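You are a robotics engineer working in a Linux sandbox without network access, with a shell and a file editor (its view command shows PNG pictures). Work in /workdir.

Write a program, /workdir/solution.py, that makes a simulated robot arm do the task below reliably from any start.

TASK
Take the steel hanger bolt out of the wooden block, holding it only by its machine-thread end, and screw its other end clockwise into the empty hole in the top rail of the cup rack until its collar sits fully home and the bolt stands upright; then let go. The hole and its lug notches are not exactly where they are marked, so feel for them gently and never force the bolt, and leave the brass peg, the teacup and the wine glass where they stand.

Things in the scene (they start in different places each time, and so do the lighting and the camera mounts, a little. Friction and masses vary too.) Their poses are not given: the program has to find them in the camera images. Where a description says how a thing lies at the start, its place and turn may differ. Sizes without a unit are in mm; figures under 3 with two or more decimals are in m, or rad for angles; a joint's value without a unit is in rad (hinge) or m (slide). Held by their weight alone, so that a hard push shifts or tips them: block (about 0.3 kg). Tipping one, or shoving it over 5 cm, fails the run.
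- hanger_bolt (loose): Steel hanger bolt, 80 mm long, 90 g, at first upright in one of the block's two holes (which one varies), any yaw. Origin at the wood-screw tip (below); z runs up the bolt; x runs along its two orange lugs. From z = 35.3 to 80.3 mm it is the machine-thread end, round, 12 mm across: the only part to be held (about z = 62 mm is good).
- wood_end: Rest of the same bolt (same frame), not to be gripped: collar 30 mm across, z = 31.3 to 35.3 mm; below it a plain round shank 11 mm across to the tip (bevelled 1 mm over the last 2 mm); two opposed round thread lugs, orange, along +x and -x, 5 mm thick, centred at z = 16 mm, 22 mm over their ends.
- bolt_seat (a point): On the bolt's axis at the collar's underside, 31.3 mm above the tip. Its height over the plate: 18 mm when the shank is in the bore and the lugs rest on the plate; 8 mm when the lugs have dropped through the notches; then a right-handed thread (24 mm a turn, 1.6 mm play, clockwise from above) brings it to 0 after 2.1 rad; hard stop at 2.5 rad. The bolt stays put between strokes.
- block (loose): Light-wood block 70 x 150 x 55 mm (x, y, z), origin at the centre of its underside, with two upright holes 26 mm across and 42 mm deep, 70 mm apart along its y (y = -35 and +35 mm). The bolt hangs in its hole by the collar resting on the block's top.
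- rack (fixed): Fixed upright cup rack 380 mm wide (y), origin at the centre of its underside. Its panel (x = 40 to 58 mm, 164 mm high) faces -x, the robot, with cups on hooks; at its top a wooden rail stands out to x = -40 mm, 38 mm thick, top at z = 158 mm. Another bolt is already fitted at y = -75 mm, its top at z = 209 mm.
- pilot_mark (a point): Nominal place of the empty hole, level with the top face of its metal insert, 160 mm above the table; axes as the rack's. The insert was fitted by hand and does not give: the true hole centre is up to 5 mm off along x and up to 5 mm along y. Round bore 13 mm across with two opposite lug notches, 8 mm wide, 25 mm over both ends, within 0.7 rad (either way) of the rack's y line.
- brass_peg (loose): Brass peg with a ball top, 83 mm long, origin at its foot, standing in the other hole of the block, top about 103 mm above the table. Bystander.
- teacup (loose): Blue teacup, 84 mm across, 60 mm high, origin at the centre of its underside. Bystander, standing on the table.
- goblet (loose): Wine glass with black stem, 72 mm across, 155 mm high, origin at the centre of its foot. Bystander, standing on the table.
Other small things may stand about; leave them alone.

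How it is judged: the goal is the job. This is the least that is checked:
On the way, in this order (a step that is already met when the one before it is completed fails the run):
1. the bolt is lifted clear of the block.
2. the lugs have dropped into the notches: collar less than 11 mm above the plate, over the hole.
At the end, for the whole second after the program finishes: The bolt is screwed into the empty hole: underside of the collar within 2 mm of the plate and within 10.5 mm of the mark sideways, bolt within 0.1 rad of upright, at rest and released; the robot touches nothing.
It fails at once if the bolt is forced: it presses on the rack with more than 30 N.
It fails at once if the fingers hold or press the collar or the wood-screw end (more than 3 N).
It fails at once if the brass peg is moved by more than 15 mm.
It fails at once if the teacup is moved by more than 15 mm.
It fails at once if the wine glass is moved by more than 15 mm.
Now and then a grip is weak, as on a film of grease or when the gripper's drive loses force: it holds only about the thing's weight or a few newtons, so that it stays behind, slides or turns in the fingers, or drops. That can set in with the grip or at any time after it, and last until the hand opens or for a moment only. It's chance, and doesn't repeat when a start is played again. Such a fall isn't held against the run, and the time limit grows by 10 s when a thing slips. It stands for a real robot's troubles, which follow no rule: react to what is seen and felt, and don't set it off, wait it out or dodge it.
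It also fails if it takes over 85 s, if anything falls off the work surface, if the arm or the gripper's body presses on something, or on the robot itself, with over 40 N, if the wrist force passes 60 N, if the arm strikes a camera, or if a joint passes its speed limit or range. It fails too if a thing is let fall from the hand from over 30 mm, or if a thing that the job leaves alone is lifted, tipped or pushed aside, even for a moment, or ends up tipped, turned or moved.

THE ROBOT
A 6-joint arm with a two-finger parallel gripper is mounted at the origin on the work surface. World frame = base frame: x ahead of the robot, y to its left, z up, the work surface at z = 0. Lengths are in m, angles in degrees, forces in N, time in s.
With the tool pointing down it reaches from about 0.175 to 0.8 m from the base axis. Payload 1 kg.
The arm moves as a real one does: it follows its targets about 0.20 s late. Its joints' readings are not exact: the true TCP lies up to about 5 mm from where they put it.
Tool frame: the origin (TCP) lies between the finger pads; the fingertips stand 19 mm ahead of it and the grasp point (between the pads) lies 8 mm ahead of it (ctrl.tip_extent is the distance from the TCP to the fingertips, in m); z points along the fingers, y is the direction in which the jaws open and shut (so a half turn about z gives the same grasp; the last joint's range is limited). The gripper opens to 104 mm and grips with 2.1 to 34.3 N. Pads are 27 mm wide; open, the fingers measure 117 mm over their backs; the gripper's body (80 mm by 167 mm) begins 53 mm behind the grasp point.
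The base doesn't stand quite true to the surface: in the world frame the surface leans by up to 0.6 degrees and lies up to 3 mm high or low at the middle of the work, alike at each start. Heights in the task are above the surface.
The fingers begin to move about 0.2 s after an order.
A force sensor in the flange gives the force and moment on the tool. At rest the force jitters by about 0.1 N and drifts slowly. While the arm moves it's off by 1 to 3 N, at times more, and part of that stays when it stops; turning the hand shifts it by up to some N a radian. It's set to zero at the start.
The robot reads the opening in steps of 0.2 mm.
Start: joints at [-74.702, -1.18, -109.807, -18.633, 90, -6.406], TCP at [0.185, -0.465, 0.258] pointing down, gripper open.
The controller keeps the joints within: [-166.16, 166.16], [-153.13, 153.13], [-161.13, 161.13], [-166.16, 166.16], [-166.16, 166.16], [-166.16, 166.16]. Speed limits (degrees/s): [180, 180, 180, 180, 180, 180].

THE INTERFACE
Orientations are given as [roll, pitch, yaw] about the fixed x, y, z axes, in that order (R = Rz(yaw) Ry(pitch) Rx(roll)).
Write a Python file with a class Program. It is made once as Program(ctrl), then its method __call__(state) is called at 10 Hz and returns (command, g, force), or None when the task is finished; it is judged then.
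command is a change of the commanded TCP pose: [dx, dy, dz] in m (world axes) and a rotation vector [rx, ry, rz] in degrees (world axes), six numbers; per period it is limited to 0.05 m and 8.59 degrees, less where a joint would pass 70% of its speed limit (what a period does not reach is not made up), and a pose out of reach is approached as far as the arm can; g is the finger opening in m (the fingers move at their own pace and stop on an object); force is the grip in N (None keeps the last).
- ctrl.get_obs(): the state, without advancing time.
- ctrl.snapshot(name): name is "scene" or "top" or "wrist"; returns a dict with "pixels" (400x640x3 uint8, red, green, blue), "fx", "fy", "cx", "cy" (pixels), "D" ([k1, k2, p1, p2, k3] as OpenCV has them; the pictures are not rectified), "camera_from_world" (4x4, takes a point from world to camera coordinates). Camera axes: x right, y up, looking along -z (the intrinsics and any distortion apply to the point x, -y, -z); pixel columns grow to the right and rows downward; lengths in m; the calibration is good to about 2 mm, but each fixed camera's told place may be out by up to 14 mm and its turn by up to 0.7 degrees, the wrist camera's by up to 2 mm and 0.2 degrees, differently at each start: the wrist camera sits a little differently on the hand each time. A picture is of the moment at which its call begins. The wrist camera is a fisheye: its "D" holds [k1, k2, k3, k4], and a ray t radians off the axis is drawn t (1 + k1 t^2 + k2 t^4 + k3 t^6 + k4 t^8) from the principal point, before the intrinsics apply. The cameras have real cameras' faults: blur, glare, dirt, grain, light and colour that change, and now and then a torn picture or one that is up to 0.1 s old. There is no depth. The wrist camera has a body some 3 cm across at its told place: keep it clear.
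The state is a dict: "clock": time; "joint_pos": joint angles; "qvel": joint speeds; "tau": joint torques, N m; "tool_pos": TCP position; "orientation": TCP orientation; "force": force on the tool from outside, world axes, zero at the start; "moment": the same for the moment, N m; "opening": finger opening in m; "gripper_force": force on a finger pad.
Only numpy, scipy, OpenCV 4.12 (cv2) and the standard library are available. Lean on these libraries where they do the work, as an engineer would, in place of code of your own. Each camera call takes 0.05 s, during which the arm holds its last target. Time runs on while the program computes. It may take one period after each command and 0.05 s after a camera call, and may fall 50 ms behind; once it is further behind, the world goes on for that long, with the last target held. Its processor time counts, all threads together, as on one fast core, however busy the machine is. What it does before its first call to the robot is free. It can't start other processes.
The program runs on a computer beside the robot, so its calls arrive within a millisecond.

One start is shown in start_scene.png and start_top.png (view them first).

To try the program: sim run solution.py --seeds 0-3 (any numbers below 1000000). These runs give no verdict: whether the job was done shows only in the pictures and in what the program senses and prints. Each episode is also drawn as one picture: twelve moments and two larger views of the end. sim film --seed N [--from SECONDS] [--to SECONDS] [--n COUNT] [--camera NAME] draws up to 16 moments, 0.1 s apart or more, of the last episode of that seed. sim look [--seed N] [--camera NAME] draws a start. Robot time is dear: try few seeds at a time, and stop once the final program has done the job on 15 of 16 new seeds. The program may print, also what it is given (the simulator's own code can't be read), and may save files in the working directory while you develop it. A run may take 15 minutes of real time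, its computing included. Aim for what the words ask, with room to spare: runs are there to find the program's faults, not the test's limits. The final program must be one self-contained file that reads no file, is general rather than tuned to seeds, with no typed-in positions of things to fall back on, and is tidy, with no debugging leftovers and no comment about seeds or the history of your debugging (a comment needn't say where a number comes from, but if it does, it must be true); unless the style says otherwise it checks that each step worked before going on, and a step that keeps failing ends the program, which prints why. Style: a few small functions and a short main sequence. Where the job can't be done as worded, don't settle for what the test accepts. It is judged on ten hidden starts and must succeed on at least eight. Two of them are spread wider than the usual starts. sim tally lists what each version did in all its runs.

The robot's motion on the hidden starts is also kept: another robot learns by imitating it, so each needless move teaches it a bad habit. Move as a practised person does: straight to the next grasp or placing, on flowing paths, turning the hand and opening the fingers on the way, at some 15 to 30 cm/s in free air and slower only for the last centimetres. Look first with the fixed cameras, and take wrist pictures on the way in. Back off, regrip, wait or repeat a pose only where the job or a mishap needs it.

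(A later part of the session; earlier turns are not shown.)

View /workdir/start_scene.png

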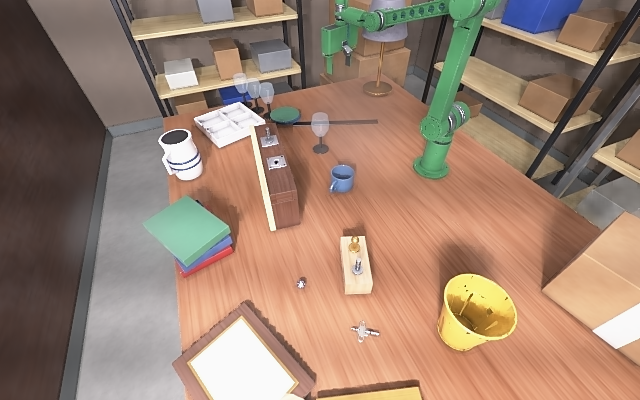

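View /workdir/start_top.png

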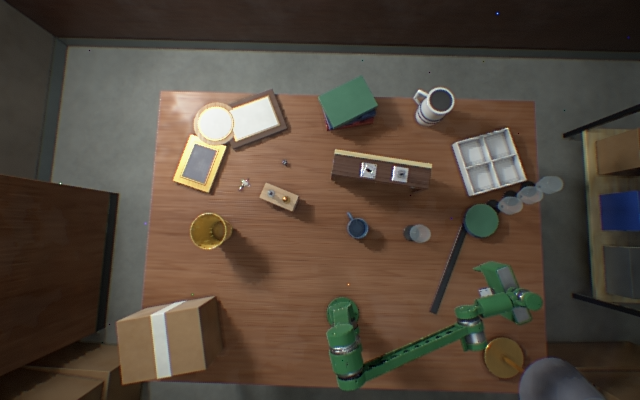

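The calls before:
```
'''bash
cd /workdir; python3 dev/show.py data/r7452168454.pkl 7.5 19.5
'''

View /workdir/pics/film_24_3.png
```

```text
 7.51 carry            p 619.1 -12.5 277.8 e 37.9 -79.7 -1.6 yaw 7.3 e -6.4 j6 -14 h 77.9 F -0.8 s -0.4 -0.0 tw -0.041 o 11.2 g 30 hole 672.3 -114.7 159.1 103 ax 0.5 0.9 sl -3.1 lug -52
 7.66 carry            p 634.1 -50.9 277.9 e 33.2 -57.6 -12.1 yaw 6.8 e -9.9 j6 -16 h 77.6 F -1.1 s -0.3 -0.2 tw -0.031 o 11.2 g 30 hole 672.6 -115.2 159.5 103 ax 0.5 0.8 sl -3.3 lug -49
 7.81 carry            p 648.9 -81.1 277.1 e 23.3 -35.3 -20.4 yaw 3.1 e -6.6 j6 -15 h 76.4 F -1.2 s -0.3 -0.1 tw -0.027 o 11.2 g 30 hole 672.8 -115.6 160.0 103 ax 0.5 0.8 sl -3.1 lug -48
 7.96 carry            p 660.5 -101.5 270.2 e 12.3 -15.9 -17.5 yaw -1.1 e -2.4 j6 -12 h 69.4 F -1.3 s -0.4 -0.3 tw -0.037 o 11.2 g 30 hole 673.4 -116.7 160.0 103 ax 0.5 0.8 sl -3.5 lug -48
 8.11 carry            p 668.0 -112.3 260.7 e  5.1 -6.1 -8.3 yaw -3.0 e -0.4 j6 -11 h 60.1 F -1.6 s -0.3 -0.3 tw -0.051 o 11.2 g 30 hole 673.7 -117.6 159.8 103 ax 0.5 0.8 sl 5.1 lug -48
 8.26 carry            p 671.3 -115.8 254.7 e  2.0 -3.0 -2.9 yaw -3.4 e -0.1 j6 -11 h 54.4 F -0.7 s -0.4 -0.1 tw -0.051 o 11.2 g 30 hole 673.9 -118.0 159.5 103 ax 0.5 0.8 sl 1.1 lug -48
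 8.41 carry            p 672.7 -116.3 252.8 e  0.6 -2.5 -1.1 yaw -3.4 e -0.3 j6 -11 h 52.5 F -1.1 s -0.3 -0.1 tw -0.050 o 11.2 g 30 hole 673.9 -118.1 159.5 103 ax 0.5 0.8 sl -1.9 lug -48
 8.56 carry            p 673.5 -115.3 251.9 e -0.2 -3.6 -1.1 yaw -3.3 e -1.9 j6 -11 h 52.5 F -1.5 s -0.3 -0.1 tw -0.027 o 11.2 g 30 hole 673.9 -118.3 158.6 102 ax 0.5 0.8 sl -2.2 lug -48
 8.71 carry            p 673.4 -116.9 251.5 e -0.2 -2.1 -0.7 yaw -3.5 e -1.7 j6 -11 h 52.0 F -1.0 s -0.4 -0.2 tw -0.037 o 11.2 g 30 hole 673.8 -118.3 158.6 102 ax 0.5 0.8 sl -2.2 lug -48
 8.86 carry            p 673.6 -117.7 251.3 e -0.4 -1.2 -14.6 yaw -4.5 e 0.8 j6 -10 h 52.5 F -1.3 s -0.4 -0.3 tw -0.032 o 11.2 g 30 hole 673.8 -118.2 158.0 103 ax 0.5 0.8 sl -2.8 lug -48
 9.01 carry            p 674.0 -118.4 251.2 e -0.8 -0.5 -17.1 yaw -5.0 e 1.4 j6 -10 h 52.4 F -0.7 s -0.4 -0.1 tw -0.045 o 11.2 g 30 hole 673.8 -118.2 158.0 103 ax 0.5 0.8 sl -2.7 lug -48
 9.16 carry            p 673.5 -118.5 242.1 e -0.2 -0.5 -8.1 yaw -4.3 e 0.5 j6 -10 h 43.4 F -0.6 s -0.5 -0.1 tw -0.048 o 11.2 g 30 hole 673.8 -118.3 157.9 103 ax 0.5 0.8 sl -3.0 lug -48
 9.31 find_bore.sink   p 673.2 -118.5 235.9 e  0.1 -0.5 -3.0 yaw -3.8 e 0.0 j6 -11 h 37.1 F 0.0 s 0.0 0.0 tw 0.000 o 11.2 g 30 sl -4.2
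 9.46 find_bore.sink   p 673.2 -118.6 234.3 e  0.0 -0.4 -3.0 yaw -3.7 e -0.0 j6 -11 h 35.5 F 0.7 s 0.0 -0.1 tw 0.004 o 11.2 g 30 sl -4.2
 9.56 find_bore.sink   p 673.2 -118.6 233.5 e -0.0 -0.4 -3.0 yaw -3.7 e -0.0 j6 -11 h 34.8 F 0.5 s 0.0 -0.0 tw 0.019 o 11.2 g 30 sl -4.2
 9.66 find_bore.sink   p 673.2 -118.6 232.2 e  0.0 -0.4 -3.0 yaw -3.7 e -0.0 j6 -11 h 33.5 F 0.5 s 0.1 0.0 tw 0.013 o 11.2 g 30 sl -4.2
 9.76 find_bore.sink   p 673.1 -118.6 231.0 e  0.1 -0.4 -3.0 yaw -3.7 e -0.0 j6 -11 h 32.3 F -0.3 s 0.1 -0.0 tw 0.013 o 11.2 g 30 sl -4.2
 9.86 find_bore.sink   p 673.1 -118.6 229.9 e  0.1 -0.4 -3.0 yaw -3.7 e -0.0 j6 -11 h 31.1 F 0.2 s 0.1 -0.0 tw 0.008 o 11.2 g 30 sl -4.2
 9.96 find_bore.sink   p 673.1 -118.6 228.7 e  0.1 -0.4 -3.0 yaw -3.7 e -0.0 j6 -11 h 29.9 F 0.0 s 0.0 -0.0 tw 0.026 o 11.2 g 30 sl -4.2
10.06 find_bore.sink   p 673.1 -118.6 227.5 e  0.1 -0.4 -3.0 yaw -3.7 e -0.0 j6 -11 h 28.7 F -0.6 s 0.0 0.1 tw 0.006 o 11.2 g 30 sl -4.2
10.16 find_bore.sink   p 673.1 -118.6 226.3 e  0.1 -0.4 -3.0 yaw -3.7 e -0.0 j6 -11 h 27.6 F 0.2 s -0.0 -0.0 tw 0.003 o 11.2 g 30 sl -4.2
10.26 find_bore.sink   p 673.1 -118.6 225.1 e  0.1 -0.4 -3.0 yaw -3.7 e -0.0 j6 -11 h 26.4 F 0.1 s -0.1 0.1 tw 0.002 o 11.2 g 30 sl -4.2
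10.36 find_bore.sink   p 673.1 -118.6 223.9 e  0.1 -0.4 -3.0 yaw -3.7 e -0.0 j6 -11 h 25.2 F -0.3 s -0.0 -0.0 tw 0.021 o 11.2 g 30 sl -4.2
10.46 find_bore.sink   p 673.1 -118.6 222.7 e  0.1 -0.4 -3.0 yaw -3.7 e -0.0 j6 -11 h 24.0 F 0.5 s -0.0 0.0 tw 0.012 o 11.2 g 30 sl -4.2
10.56 find_bore.sink   p 673.1 -118.6 221.5 e  0.1 -0.4 -3.0 yaw -3.7 e -0.0 j6 -11 h 22.8 F -0.4 s 0.0 0.0 tw -0.006 o 11.2 g 30 sl -4.2
10.66 find_bore.sink   p 673.1 -118.6 220.4 e  0.1 -0.4 -3.0 yaw -3.7 e -0.0 j6 -11 h 21.6 F -0.2 s 0.0 0.1 tw 0.017 o 11.2 g 30 sl -4.2
10.76 find_bore.sink   p 673.1 -118.6 219.2 e  0.1 -0.4 -3.0 yaw -3.7 e -0.0 j6 -11 h 20.4 F -0.4 s -0.1 0.1 tw -0.009 o 11.2 g 30 sl -4.2
10.86 find_bore.sink   p 673.1 -118.6 218.0 e  0.1 -0.4 -3.0 yaw -3.7 e -0.0 j6 -11 h 19.3 F 0.1 s -0.0 0.0 tw 0.004 o 11.2 g 30 sl -4.2
10.96 find_bore.sink   p 673.1 -118.6 216.8 e  0.1 -0.4 -3.0 yaw -3.7 e -0.0 j6 -11 h 18.1 F 0.1 s 0.1 0.1 tw 0.014 o 11.2 g 30 sl -4.2
11.06 find_bore.sink   p 673.1 -118.6 215.6 e  0.1 -0.4 -3.0 yaw -3.7 e -0.0 j6 -11 h 16.9 F 0.2 s 0.0 0.1 tw 0.009 o 11.2 g 30 sl -4.2
11.16 find_bore.sink   p 673.1 -118.6 214.4 e  0.1 -0.4 -3.0 yaw -3.7 e -0.0 j6 -11 h 15.7 F 0.3 s 0.0 0.1 tw 0.008 o 11.2 g 30 sl -4.2
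11.26 find_bore.sink   p 673.1 -118.6 213.2 e  0.1 -0.4 -3.0 yaw -3.7 e -0.0 j6 -11 h 14.5 F 0.3 s -0.1 0.1 tw 0.007 o 11.2 g 30 sl -4.2
11.36 find_bore.sink   p 673.1 -118.6 212.0 e  0.1 -0.4 -3.0 yaw -3.7 e -0.0 j6 -11 h 13.3 F 0.4 s -0.0 0.1 tw 0.001 o 11.2 g 30 sl -4.2
11.46 find_bore.sink   p 673.3 -118.6 211.3 e -0.1 -0.4 -3.0 yaw -3.8 e 0.0 j6 -11 h 12.5 F 1.5 s -0.3 0.2 tw -0.019 o 11.2 g 30 sl -4.2
11.56 find_bore.sink   p 673.6 -118.7 211.0 e -0.4 -0.3 -3.0 yaw -3.8 e 0.0 j6 -11 h 12.3 F 2.8 s -1.0 0.3 tw -0.009 o 11.2 g 30 sl -4.2
11.66 find_bore.sink   p 673.8 -119.0 210.8 e -0.6 -0.0 -3.0 yaw -3.8 e 0.0 j6 -11 h 12.1 F 3.8 s -1.2 0.4 tw -0.018 o 11.2 g 30 sl -4.2
11.76 find_bore.sink   p 673.9 -119.3 210.6 e -0.8  0.3 -3.0 yaw -3.8 e 0.0 j6 -11 h 11.9 F 5.6 s -1.5 0.4 tw -0.022 o 11.2 g 30 sl -4.2
11.86 screw_home       p 674.0 -119.3 210.6 e -1.1  0.5 -3.0 yaw -3.8 e -6.0 j6 -11 h 11.8 F 6.8 s -1.8 0.5 tw -0.021 o 11.2 g 30 sl -4.2
11.96 screw_home       p 674.0 -119.3 210.5 e -1.4  0.6 -3.0 yaw -4.1 e -11.7 j6 -11 h 11.8 F 7.5 s -2.1 0.5 tw -0.031 o 11.2 g 30 sl -4.2
12.06 screw_home       p 673.7 -119.2 209.7 e -1.2  0.5 -3.0 yaw -6.7 e -15.1 j6 -8 h 11.0 F 5.4 s -1.1 0.3 tw -0.046 o 11.2 g 30 sl -4.2
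12.16 screw_home       p 673.0 -119.0 208.2 e -0.5  0.4 -3.0 yaw -11.1 e -16.6 j6 -4 h 9.4 F 1.4 s 0.6 0.0 tw -0.014 o 11.2 g 30 sl -4.2
12.26 screw_home       p 671.9 -118.6 204.9 e  0.5  0.1 -1.7 yaw -16.4 e -17.4 j6 2 h 6.1 F -0.1 s 0.8 -0.3 tw -0.011 o 11.2 g 30 sl -4.2
12.36 screw_home       p 671.9 -118.7 203.9 e  0.5  0.3 -2.7 yaw -22.0 e -17.7 j6 7 h 5.2 F 0.4 s 0.9 -0.2 tw -0.003 o 11.2 g 30 sl -4.2
12.46 screw_home       p 671.7 -119.1 202.3 e  0.7  0.8 -3.0 yaw -27.9 e -17.8 j6 13 h 3.6 F -0.4 s 0.7 -0.5 tw 0.000 o 11.2 g 30 sl -4.2
12.56 screw_home       p 672.1 -119.4 201.9 e  0.4  1.2 -3.0 yaw -33.9 e -17.8 j6 19 h 3.2 F 2.3 s -0.5 0.0 tw -0.012 o 11.2 g 30 sl -4.2
12.66 screw_home       p 672.6 -119.4 201.3 e -0.2  1.3 -3.0 yaw -40.2 e -17.6 j6 25 h 2.6 F 4.1 s -0.3 -0.1 tw -0.006 o 11.2 g 30 sl -4.2
12.76 screw_home       p 672.8 -119.3 200.9 e -0.4  1.3 -3.0 yaw -46.2 e -17.6 j6 31 h 2.2 F 5.0 s -0.7 -0.3 tw -0.028 o 11.2 g 30 sl -4.2
12.86 screw_home       p 672.9 -119.4 200.5 e -0.5  1.4 -3.0 yaw -52.2 e -13.6 j6 37 h 1.7 F 5.1 s -1.5 -0.1 tw -0.026 o 11.2 g 30 sl -4.2
12.96 screw_home       p 672.8 -119.6 200.1 e -0.6  1.7 -3.0 yaw -58.0 e -9.8 j6 43 h 1.4 F 5.7 s -1.7 0.1 tw -0.026 o 11.2 g 30 sl -4.2
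13.06 screw_home       p 672.8 -119.7 199.8 e -0.7  1.8 -3.0 yaw -62.2 e -7.5 j6 48 h 1.1 F 6.3 s -2.2 0.1 tw -0.030 o 11.2 g 30 sl -4.2
13.16 screw_home       p 672.7 -119.8 199.6 e -0.8  2.0 -3.0 yaw -65.3 e -6.5 j6 51 h 0.8 F 6.1 s -2.3 0.2 tw -0.047 o 11.2 g 30 sl -4.2
13.26 screw_home       p 672.7 -119.9 199.4 e -1.0  2.1 -3.0 yaw -67.7 e -6.0 j6 53 h 0.7 F 7.0 s -2.6 0.3 tw -0.045 o 11.2 g 30 sl -4.2
13.36 screw_home       p 672.7 -119.9 199.2 e -1.2  2.2 -3.0 yaw -69.9 e -5.9 j6 55 h 0.5 F 7.7 s -2.9 0.3 tw -0.051 o 11.2 g 30 sl -4.2
13.46 screw_home       p 672.6 -120.0 199.0 e -1.4  2.3 -3.0 yaw -71.9 e -5.8 j6 57 h 0.3 F 7.9 s -3.1 0.3 tw -0.045 o 11.2 g 30 sl -4.2
13.56 screw_home       p 672.6 -120.0 198.9 e -1.7  2.4 -2.9 yaw -74.0 e -5.8 j6 59 h 0.1 F 8.5 s -3.3 0.3 tw -0.036 o 11.2 g 30 sl -4.2
13.66 screw_home       p 672.5 -120.1 198.7 e -1.9  2.5 -2.5 yaw -76.0 e -5.8 j6 61 h -0.0 F 9.8 s -3.6 0.5 tw -0.064 o 11.2 g 30 sl -4.2
13.76 screw_home       p 672.4 -120.1 198.6 e -2.0  2.6 -2.8 yaw -78.0 e -5.8 j6 63 h -0.2 F 8.8 s -3.1 0.4 tw -0.055 o 11.2 g 30 sl -4.2
13.86 screw_home       p 672.1 -120.0 198.4 e -2.0  2.6 -2.9 yaw -80.0 e -5.7 j6 65 h -0.3 F 8.4 s -2.4 0.3 tw -0.034 o 11.2 g 30 sl -4.2
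13.96 screw_home       p 672.0 -120.0 198.3 e -1.9  2.6 -2.8 yaw -82.0 e -5.8 j6 67 h -0.4 F 8.6 s -2.1 0.2 tw -0.044 o 11.2 g 30 sl -4.2
14.06 screw_home       p 671.8 -120.0 198.2 e -1.9  2.6 -2.7 yaw -84.0 e -5.7 j6 69 h -0.5 F 8.9 s -1.9 0.2 tw -0.037 o 11.2 g 30 sl -4.2
14.16 screw_home       p 671.7 -120.0 198.0 e -1.8  2.7 -2.9 yaw -86.0 e -5.7 j6 71 h -0.7 F 8.2 s -1.7 0.2 tw -0.047 o 11.2 g 30 sl -4.2
14.26 screw_home       p 671.5 -120.0 197.9 e -1.8  2.7 -3.0 yaw -88.0 e -5.7 j6 73 h -0.8 F 7.7 s -1.4 0.2 tw -0.059 o 11.2 g 30 sl -4.2
14.36 screw_home       p 671.5 -120.0 197.8 e -1.8  2.8 -2.8 yaw -90.0 e -5.7 j6 75 h -0.9 F 8.7 s -1.5 0.3 tw -0.061 o 11.2 g 30 sl -4.2
14.46 screw_home       p 671.4 -120.0 197.7 e -1.7  2.8 -2.7 yaw -92.0 e -5.7 j6 77 h -1.1 F 9.0 s -1.5 0.4 tw -0.050 o 11.2 g 30 sl -4.2
14.56 screw_home       p 671.3 -120.0 197.5 e -1.7  2.9 -2.7 yaw -94.0 e -5.7 j6 79 h -1.2 F 8.9 s -1.3 0.3 tw -0.046 o 11.2 g 30 sl -4.2
14.66 screw_home       p 671.2 -120.0 197.4 e -1.7  2.9 -2.9 yaw -96.0 e -5.7 j6 81 h -1.3 F 8.5 s -1.3 0.3 tw -0.038 o 11.2 g 30 sl -4.2
14.76 screw_home       p 671.1 -120.0 197.3 e -1.6  3.0 -2.9 yaw -98.0 e -5.7 j6 83 h -1.5 F 8.3 s -1.3 0.3 tw -0.041 o 11.2 g 30 sl -4.2
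14.86 screw_home       p 671.1 -120.0 197.1 e -1.6  3.0 -3.0 yaw -100.0 e -5.7 j6 85 h -1.6 F 8.0 s -1.4 0.4 tw -0.043 o 11.2 g 30 sl -4.2
14.96 screw_home       p 671.0 -120.0 197.0 e -1.6  3.0 -3.0 yaw -102.0 e -5.7 j6 87 h -1.7 F 8.0 s -1.4 0.2 tw -0.051 o 11.2 g 30 sl -4.2
15.06 screw_home       p 671.0 -120.0 196.8 e -1.6  3.1 -2.9 yaw -104.0 e -5.7 j6 89 h -1.9 F 8.5 s -1.5 0.3 tw -0.056 o 11.2 g 30 sl -4.2
15.16 screw_home       p 670.9 -120.1 196.7 e -1.6  3.1 -3.0 yaw -106.0 e -5.7 j6 91 h -2.0 F 7.7 s -1.7 0.5 tw -0.052 o 11.2 g 30 sl -4.2
15.26 screw_home       p 670.9 -120.1 196.6 e -1.7  3.2 -2.9 yaw -108.1 e -5.7 j6 93 h -2.2 F 8.2 s -1.6 0.4 tw -0.051 o 11.2 g 30 sl -4.2
15.36 screw_home       p 670.8 -120.0 196.4 e -1.7  3.2 -2.7 yaw -110.1 e -5.7 j6 95 h -2.3 F 9.0 s -1.7 0.5 tw -0.024 o 11.2 g 30 sl -4.2
15.46 screw_home       p 670.7 -120.0 196.3 e -1.7  3.3 -2.7 yaw -112.1 e -5.7 j6 97 h -2.4 F 8.8 s -1.6 0.5 tw -0.041 o 11.2 g 30 sl -4.2
15.56 screw_home       p 670.7 -120.0 196.2 e -1.6  3.3 -2.9 yaw -114.1 e -5.7 j6 99 h -2.6 F 8.2 s -1.4 0.4 tw -0.056 o 11.2 g 30 sl -4.2
15.66 screw_home       p 670.6 -120.0 196.0 e -1.6  3.3 -2.9 yaw -116.1 e -5.7 j6 101 h -2.7 F 8.2 s -1.4 0.4 tw -0.043 o 11.2 g 30 sl -4.2
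15.76 screw_home       p 670.5 -120.0 195.9 e -1.6  3.3 -2.8 yaw -118.1 e -5.7 j6 103 h -2.8 F 8.6 s -1.5 0.5 tw -0.051 o 11.2 g 30 sl -4.2
15.86 screw_home       p 670.5 -120.0 195.8 e -1.6  3.3 -2.8 yaw -120.1 e -5.7 j6 105 h -3.0 F 8.8 s -1.6 0.6 tw -0.039 o 11.2 g 30 sl -4.2
15.96 screw_home       p 670.4 -120.0 195.6 e -1.6  3.4 -3.0 yaw -122.1 e -5.7 j6 107 h -3.1 F 7.5 s -1.5 0.5 tw -0.026 o 11.2 g 30 sl -4.2
16.06 screw_home       p 670.3 -119.9 195.5 e -1.6  3.4 -2.9 yaw -124.1 e -5.7 j6 109 h -3.2 F 8.4 s -1.5 0.6 tw -0.033 o 11.2 g 30 sl -4.2
16.16 screw_home       p 670.3 -119.9 195.4 e -1.6  3.4 -2.9 yaw -126.1 e -5.7 j6 111 h -3.4 F 8.3 s -1.7 0.6 tw -0.045 o 11.2 g 30 sl -4.2
16.26 screw_home       p 670.2 -119.9 195.2 e -1.6  3.4 -3.0 yaw -128.1 e -5.7 j6 113 h -3.5 F 7.5 s -1.6 0.4 tw -0.035 o 11.2 g 30 sl -4.2
16.36 screw_home       p 670.2 -119.9 195.1 e -1.6  3.5 -2.9 yaw -130.1 e -5.7 j6 115 h -3.6 F 8.4 s -1.5 0.6 tw -0.036 o 11.2 g 30 sl -4.2
16.46 screw_home       p 670.1 -119.9 195.0 e -1.6  3.5 -2.8 yaw -132.1 e -5.7 j6 117 h -3.8 F 8.7 s -1.4 0.6 tw -0.028 o 11.2 g 30 sl -4.2
16.56 screw_home       p 670.0 -119.8 194.8 e -1.6  3.5 -2.9 yaw -134.1 e -5.7 j6 119 h -3.9 F 8.3 s -1.4 0.7 tw -0.043 o 11.2 g 30 sl -4.2
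16.66 screw_home       p 670.0 -119.8 194.7 e -1.6  3.5 -2.9 yaw -136.1 e -5.7 j6 121 h -4.0 F 8.2 s -1.3 0.7 tw -0.050 o 11.2 g 30 sl -4.2
16.76 screw_home       p 669.9 -119.8 194.6 e -1.6  3.5 -3.0 yaw -138.1 e -5.7 j6 123 h -4.2 F 8.0 s -1.3 0.6 tw -0.049 o 11.2 g 30 sl -4.2
16.86 screw_home       p 669.9 -119.7 194.4 e -1.6  3.5 -2.9 yaw -140.1 e -5.7 j6 125 h -4.3 F 8.3 s -1.4 0.6 tw -0.029 o 11.2 g 30 sl -4.2
16.96 screw_home       p 669.8 -119.7 194.3 e -1.6  3.5 -2.7 yaw -142.1 e -5.7 j6 127 h -4.4 F 9.1 s -1.5 0.7 tw -0.012 o 11.2 g 30 sl -4.2
17.06 screw_home       p 669.8 -119.7 194.2 e -1.6  3.5 -2.9 yaw -144.1 e -5.7 j6 129 h -4.5 F 8.5 s -1.4 0.7 tw -0.026 o 11.2 g 30 sl -4.2
17.16 screw_home       p 669.8 -119.8 194.1 e -1.6  3.7 -2.7 yaw -146.1 e -5.7 j6 131 h -4.6 F 8.9 s -1.3 0.8 tw -0.020 o 11.2 g 30 sl -4.2
17.26 screw_home       p 669.8 -119.8 194.1 e -1.6  3.7 -2.9 yaw -147.8 e -5.9 j6 133 h -4.6 F 8.3 s -1.2 0.7 tw 0.014 o 11.2 g 30 sl -4.2
17.36 screw_home       p 669.7 -119.9 194.1 e -1.6  3.8 -2.8 yaw -149.8 e -5.9 j6 135 h -4.6 F 8.8 s -1.2 0.9 tw -0.010 o 11.2 g 30 sl -4.2
17.46 screw_home       p 669.7 -119.9 194.1 e -1.6  3.9 -2.8 yaw -151.8 e -5.9 j6 137 h -4.7 F 8.6 s -1.2 0.9 tw -0.006 o 11.2 g 30 sl -4.2
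17.56 screw_home       p 669.6 -120.0 194.1 e -1.6  4.0 -2.7 yaw -153.8 e -5.9 j6 139 h -4.7 F 9.0 s -1.3 1.0 tw 0.012 o 11.2 g 30 sl -4.2
17.66 screw_home       p 669.6 -120.0 194.0 e -1.6  4.1 -2.8 yaw -155.8 e -5.9 j6 141 h -4.7 F 8.7 s -1.3 1.0 tw 0.004 o 11.2 g 30 sl -4.2
17.76 screw_home       p 669.6 -119.9 194.0 e -1.6  4.1 -2.9 yaw -157.8 e -5.9 j6 143 h -4.7 F 8.4 s -1.1 0.9 tw 0.023 o 11.2 g 30 sl -4.2
17.86 screw_home       p 669.5 -119.9 194.0 e -1.6  4.1 -2.7 yaw -159.8 e -5.9 j6 145 h -4.7 F 9.1 s -1.2 1.0 tw 0.049 o 11.2 g 30 sl -4.2
17.96 screw_home       p 669.5 -119.8 194.0 e -1.6  4.0 -2.9 yaw -161.8 e -6.0 j6 147 h -4.7 F 8.5 s -1.1 0.9 tw 0.088 o 11.2 g 30 sl -4.2
18.06 screw_home       p 669.5 -119.8 194.0 e -1.6  4.0 -2.7 yaw -163.8 e -4.0 j6 149 h -4.7 F 9.1 s -0.9 0.7 tw 0.145 o 11.2 g 30 sl -4.2
18.16 screw_home       p 669.5 -119.7 194.0 e -1.7  4.0 -3.0 yaw -165.6 e -2.1 j6 151 h -4.7 F 8.1 s -0.8 0.8 tw 0.194 o 11.2 g 30 sl -4.2
18.26 screw_home       p 669.5 -119.7 194.0 e -1.7  4.0 -3.0 yaw -166.7 e -1.0 j6 152 h -4.7 F 7.7 s -0.7 0.6 tw 0.231 o 11.2 g 30 sl -4.2
18.36 screw_home       p 669.5 -119.7 194.0 e -1.7  4.0 -3.0 yaw -167.2 e -0.5 j6 152 h -4.7 F 7.8 s -0.8 0.6 tw 0.223 o 11.2 g 30 sl -4.2
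18.46 screw_home       p 669.5 -119.7 194.0 e -1.7  4.0 -2.8 yaw -167.4 e -0.3 j6 153 h -4.7 F 8.5 s -0.9 0.7 tw 0.246 o 11.2 g 30 sl -4.2
18.56 screw_home       p 669.5 -119.7 194.0 e -1.7  4.0 -2.9 yaw -167.5 e -0.2 j6 153 h -4.7 F 8.4 s -0.8 0.6 tw 0.242 o 11.2 g 30 sl -4.2
18.66 let_go           p 669.5 -119.7 194.0 e  0.0  0.0  0.0 yaw -167.5 e -0.0 j6 153 h -4.7 F 8.0 s -0.7 0.6 tw 0.241 o 11.2 g 30 sl -4.2
18.76 let_go.set_jaws  p 669.5 -119.7 194.0 e  0.0 -0.0 -0.0 yaw -167.5 e 0.0 j6 153 h -4.7 F 8.2 s -0.7 0.5 tw 0.234 o 11.2 g 30 sl -4.2
18.86 let_go.set_jaws  p 669.4 -119.7 194.1 e  0.1  0.0 -0.1 yaw -167.4 e -0.1 j6 153 h -4.6 F 4.7 s 0.9 0.3 tw 0.222 o 11.2 g 30 sl -4.2
18.96 let_go.set_jaws  p 669.4 -119.7 194.1 e  0.1  0.0 -0.1 yaw -167.4 e -0.2 j6 153 h -4.6 F 4.7 s 0.9 0.3 tw 0.220 o 11.2 g 30 sl -4.2
19.06 let_go.set_jaws  p 668.2 -119.1 191.2 e  1.3 -0.6  2.8 yaw -167.5 e -0.0 j6 153 h -7.5 F 0.4 s -0.2 0.6 tw 0.001 o 29.0 g 0 sl -4.2
19.16 let_go.set_jaws  p 668.4 -118.1 191.0 e  1.0 -1.6  3.0 yaw -167.4 e -0.1 j6 153 h -7.7 F 0.6 s -0.2 0.8 tw -0.015 o 40.4 g 0 sl -4.2
19.26 let_go.set_jaws  p 668.4 -118.5 191.0 e  1.1 -1.2  3.0 yaw -167.5 e -0.1 j6 153 h -7.7 F 0.2 s -0.3 0.7 tw -0.012 o 41.8 g 0 sl -4.2
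19.36 let_go.move      p 668.7 -118.6 191.5 e  0.8 -1.0  9.6 yaw -167.5 e -0.1 j6 153 h -7.2 F 0.7 s -0.3 0.8 tw -0.020 o 42.0 g 0 sl -4.2
19.46 let_go.move      p 668.9 -118.8 192.1 e  0.6 -0.8 23.5 yaw -167.5 e -0.1 j6 153 h -6.6 F 0.5 s -0.3 0.8 tw -0.003 o 42.0 g 0 sl -4.2
```

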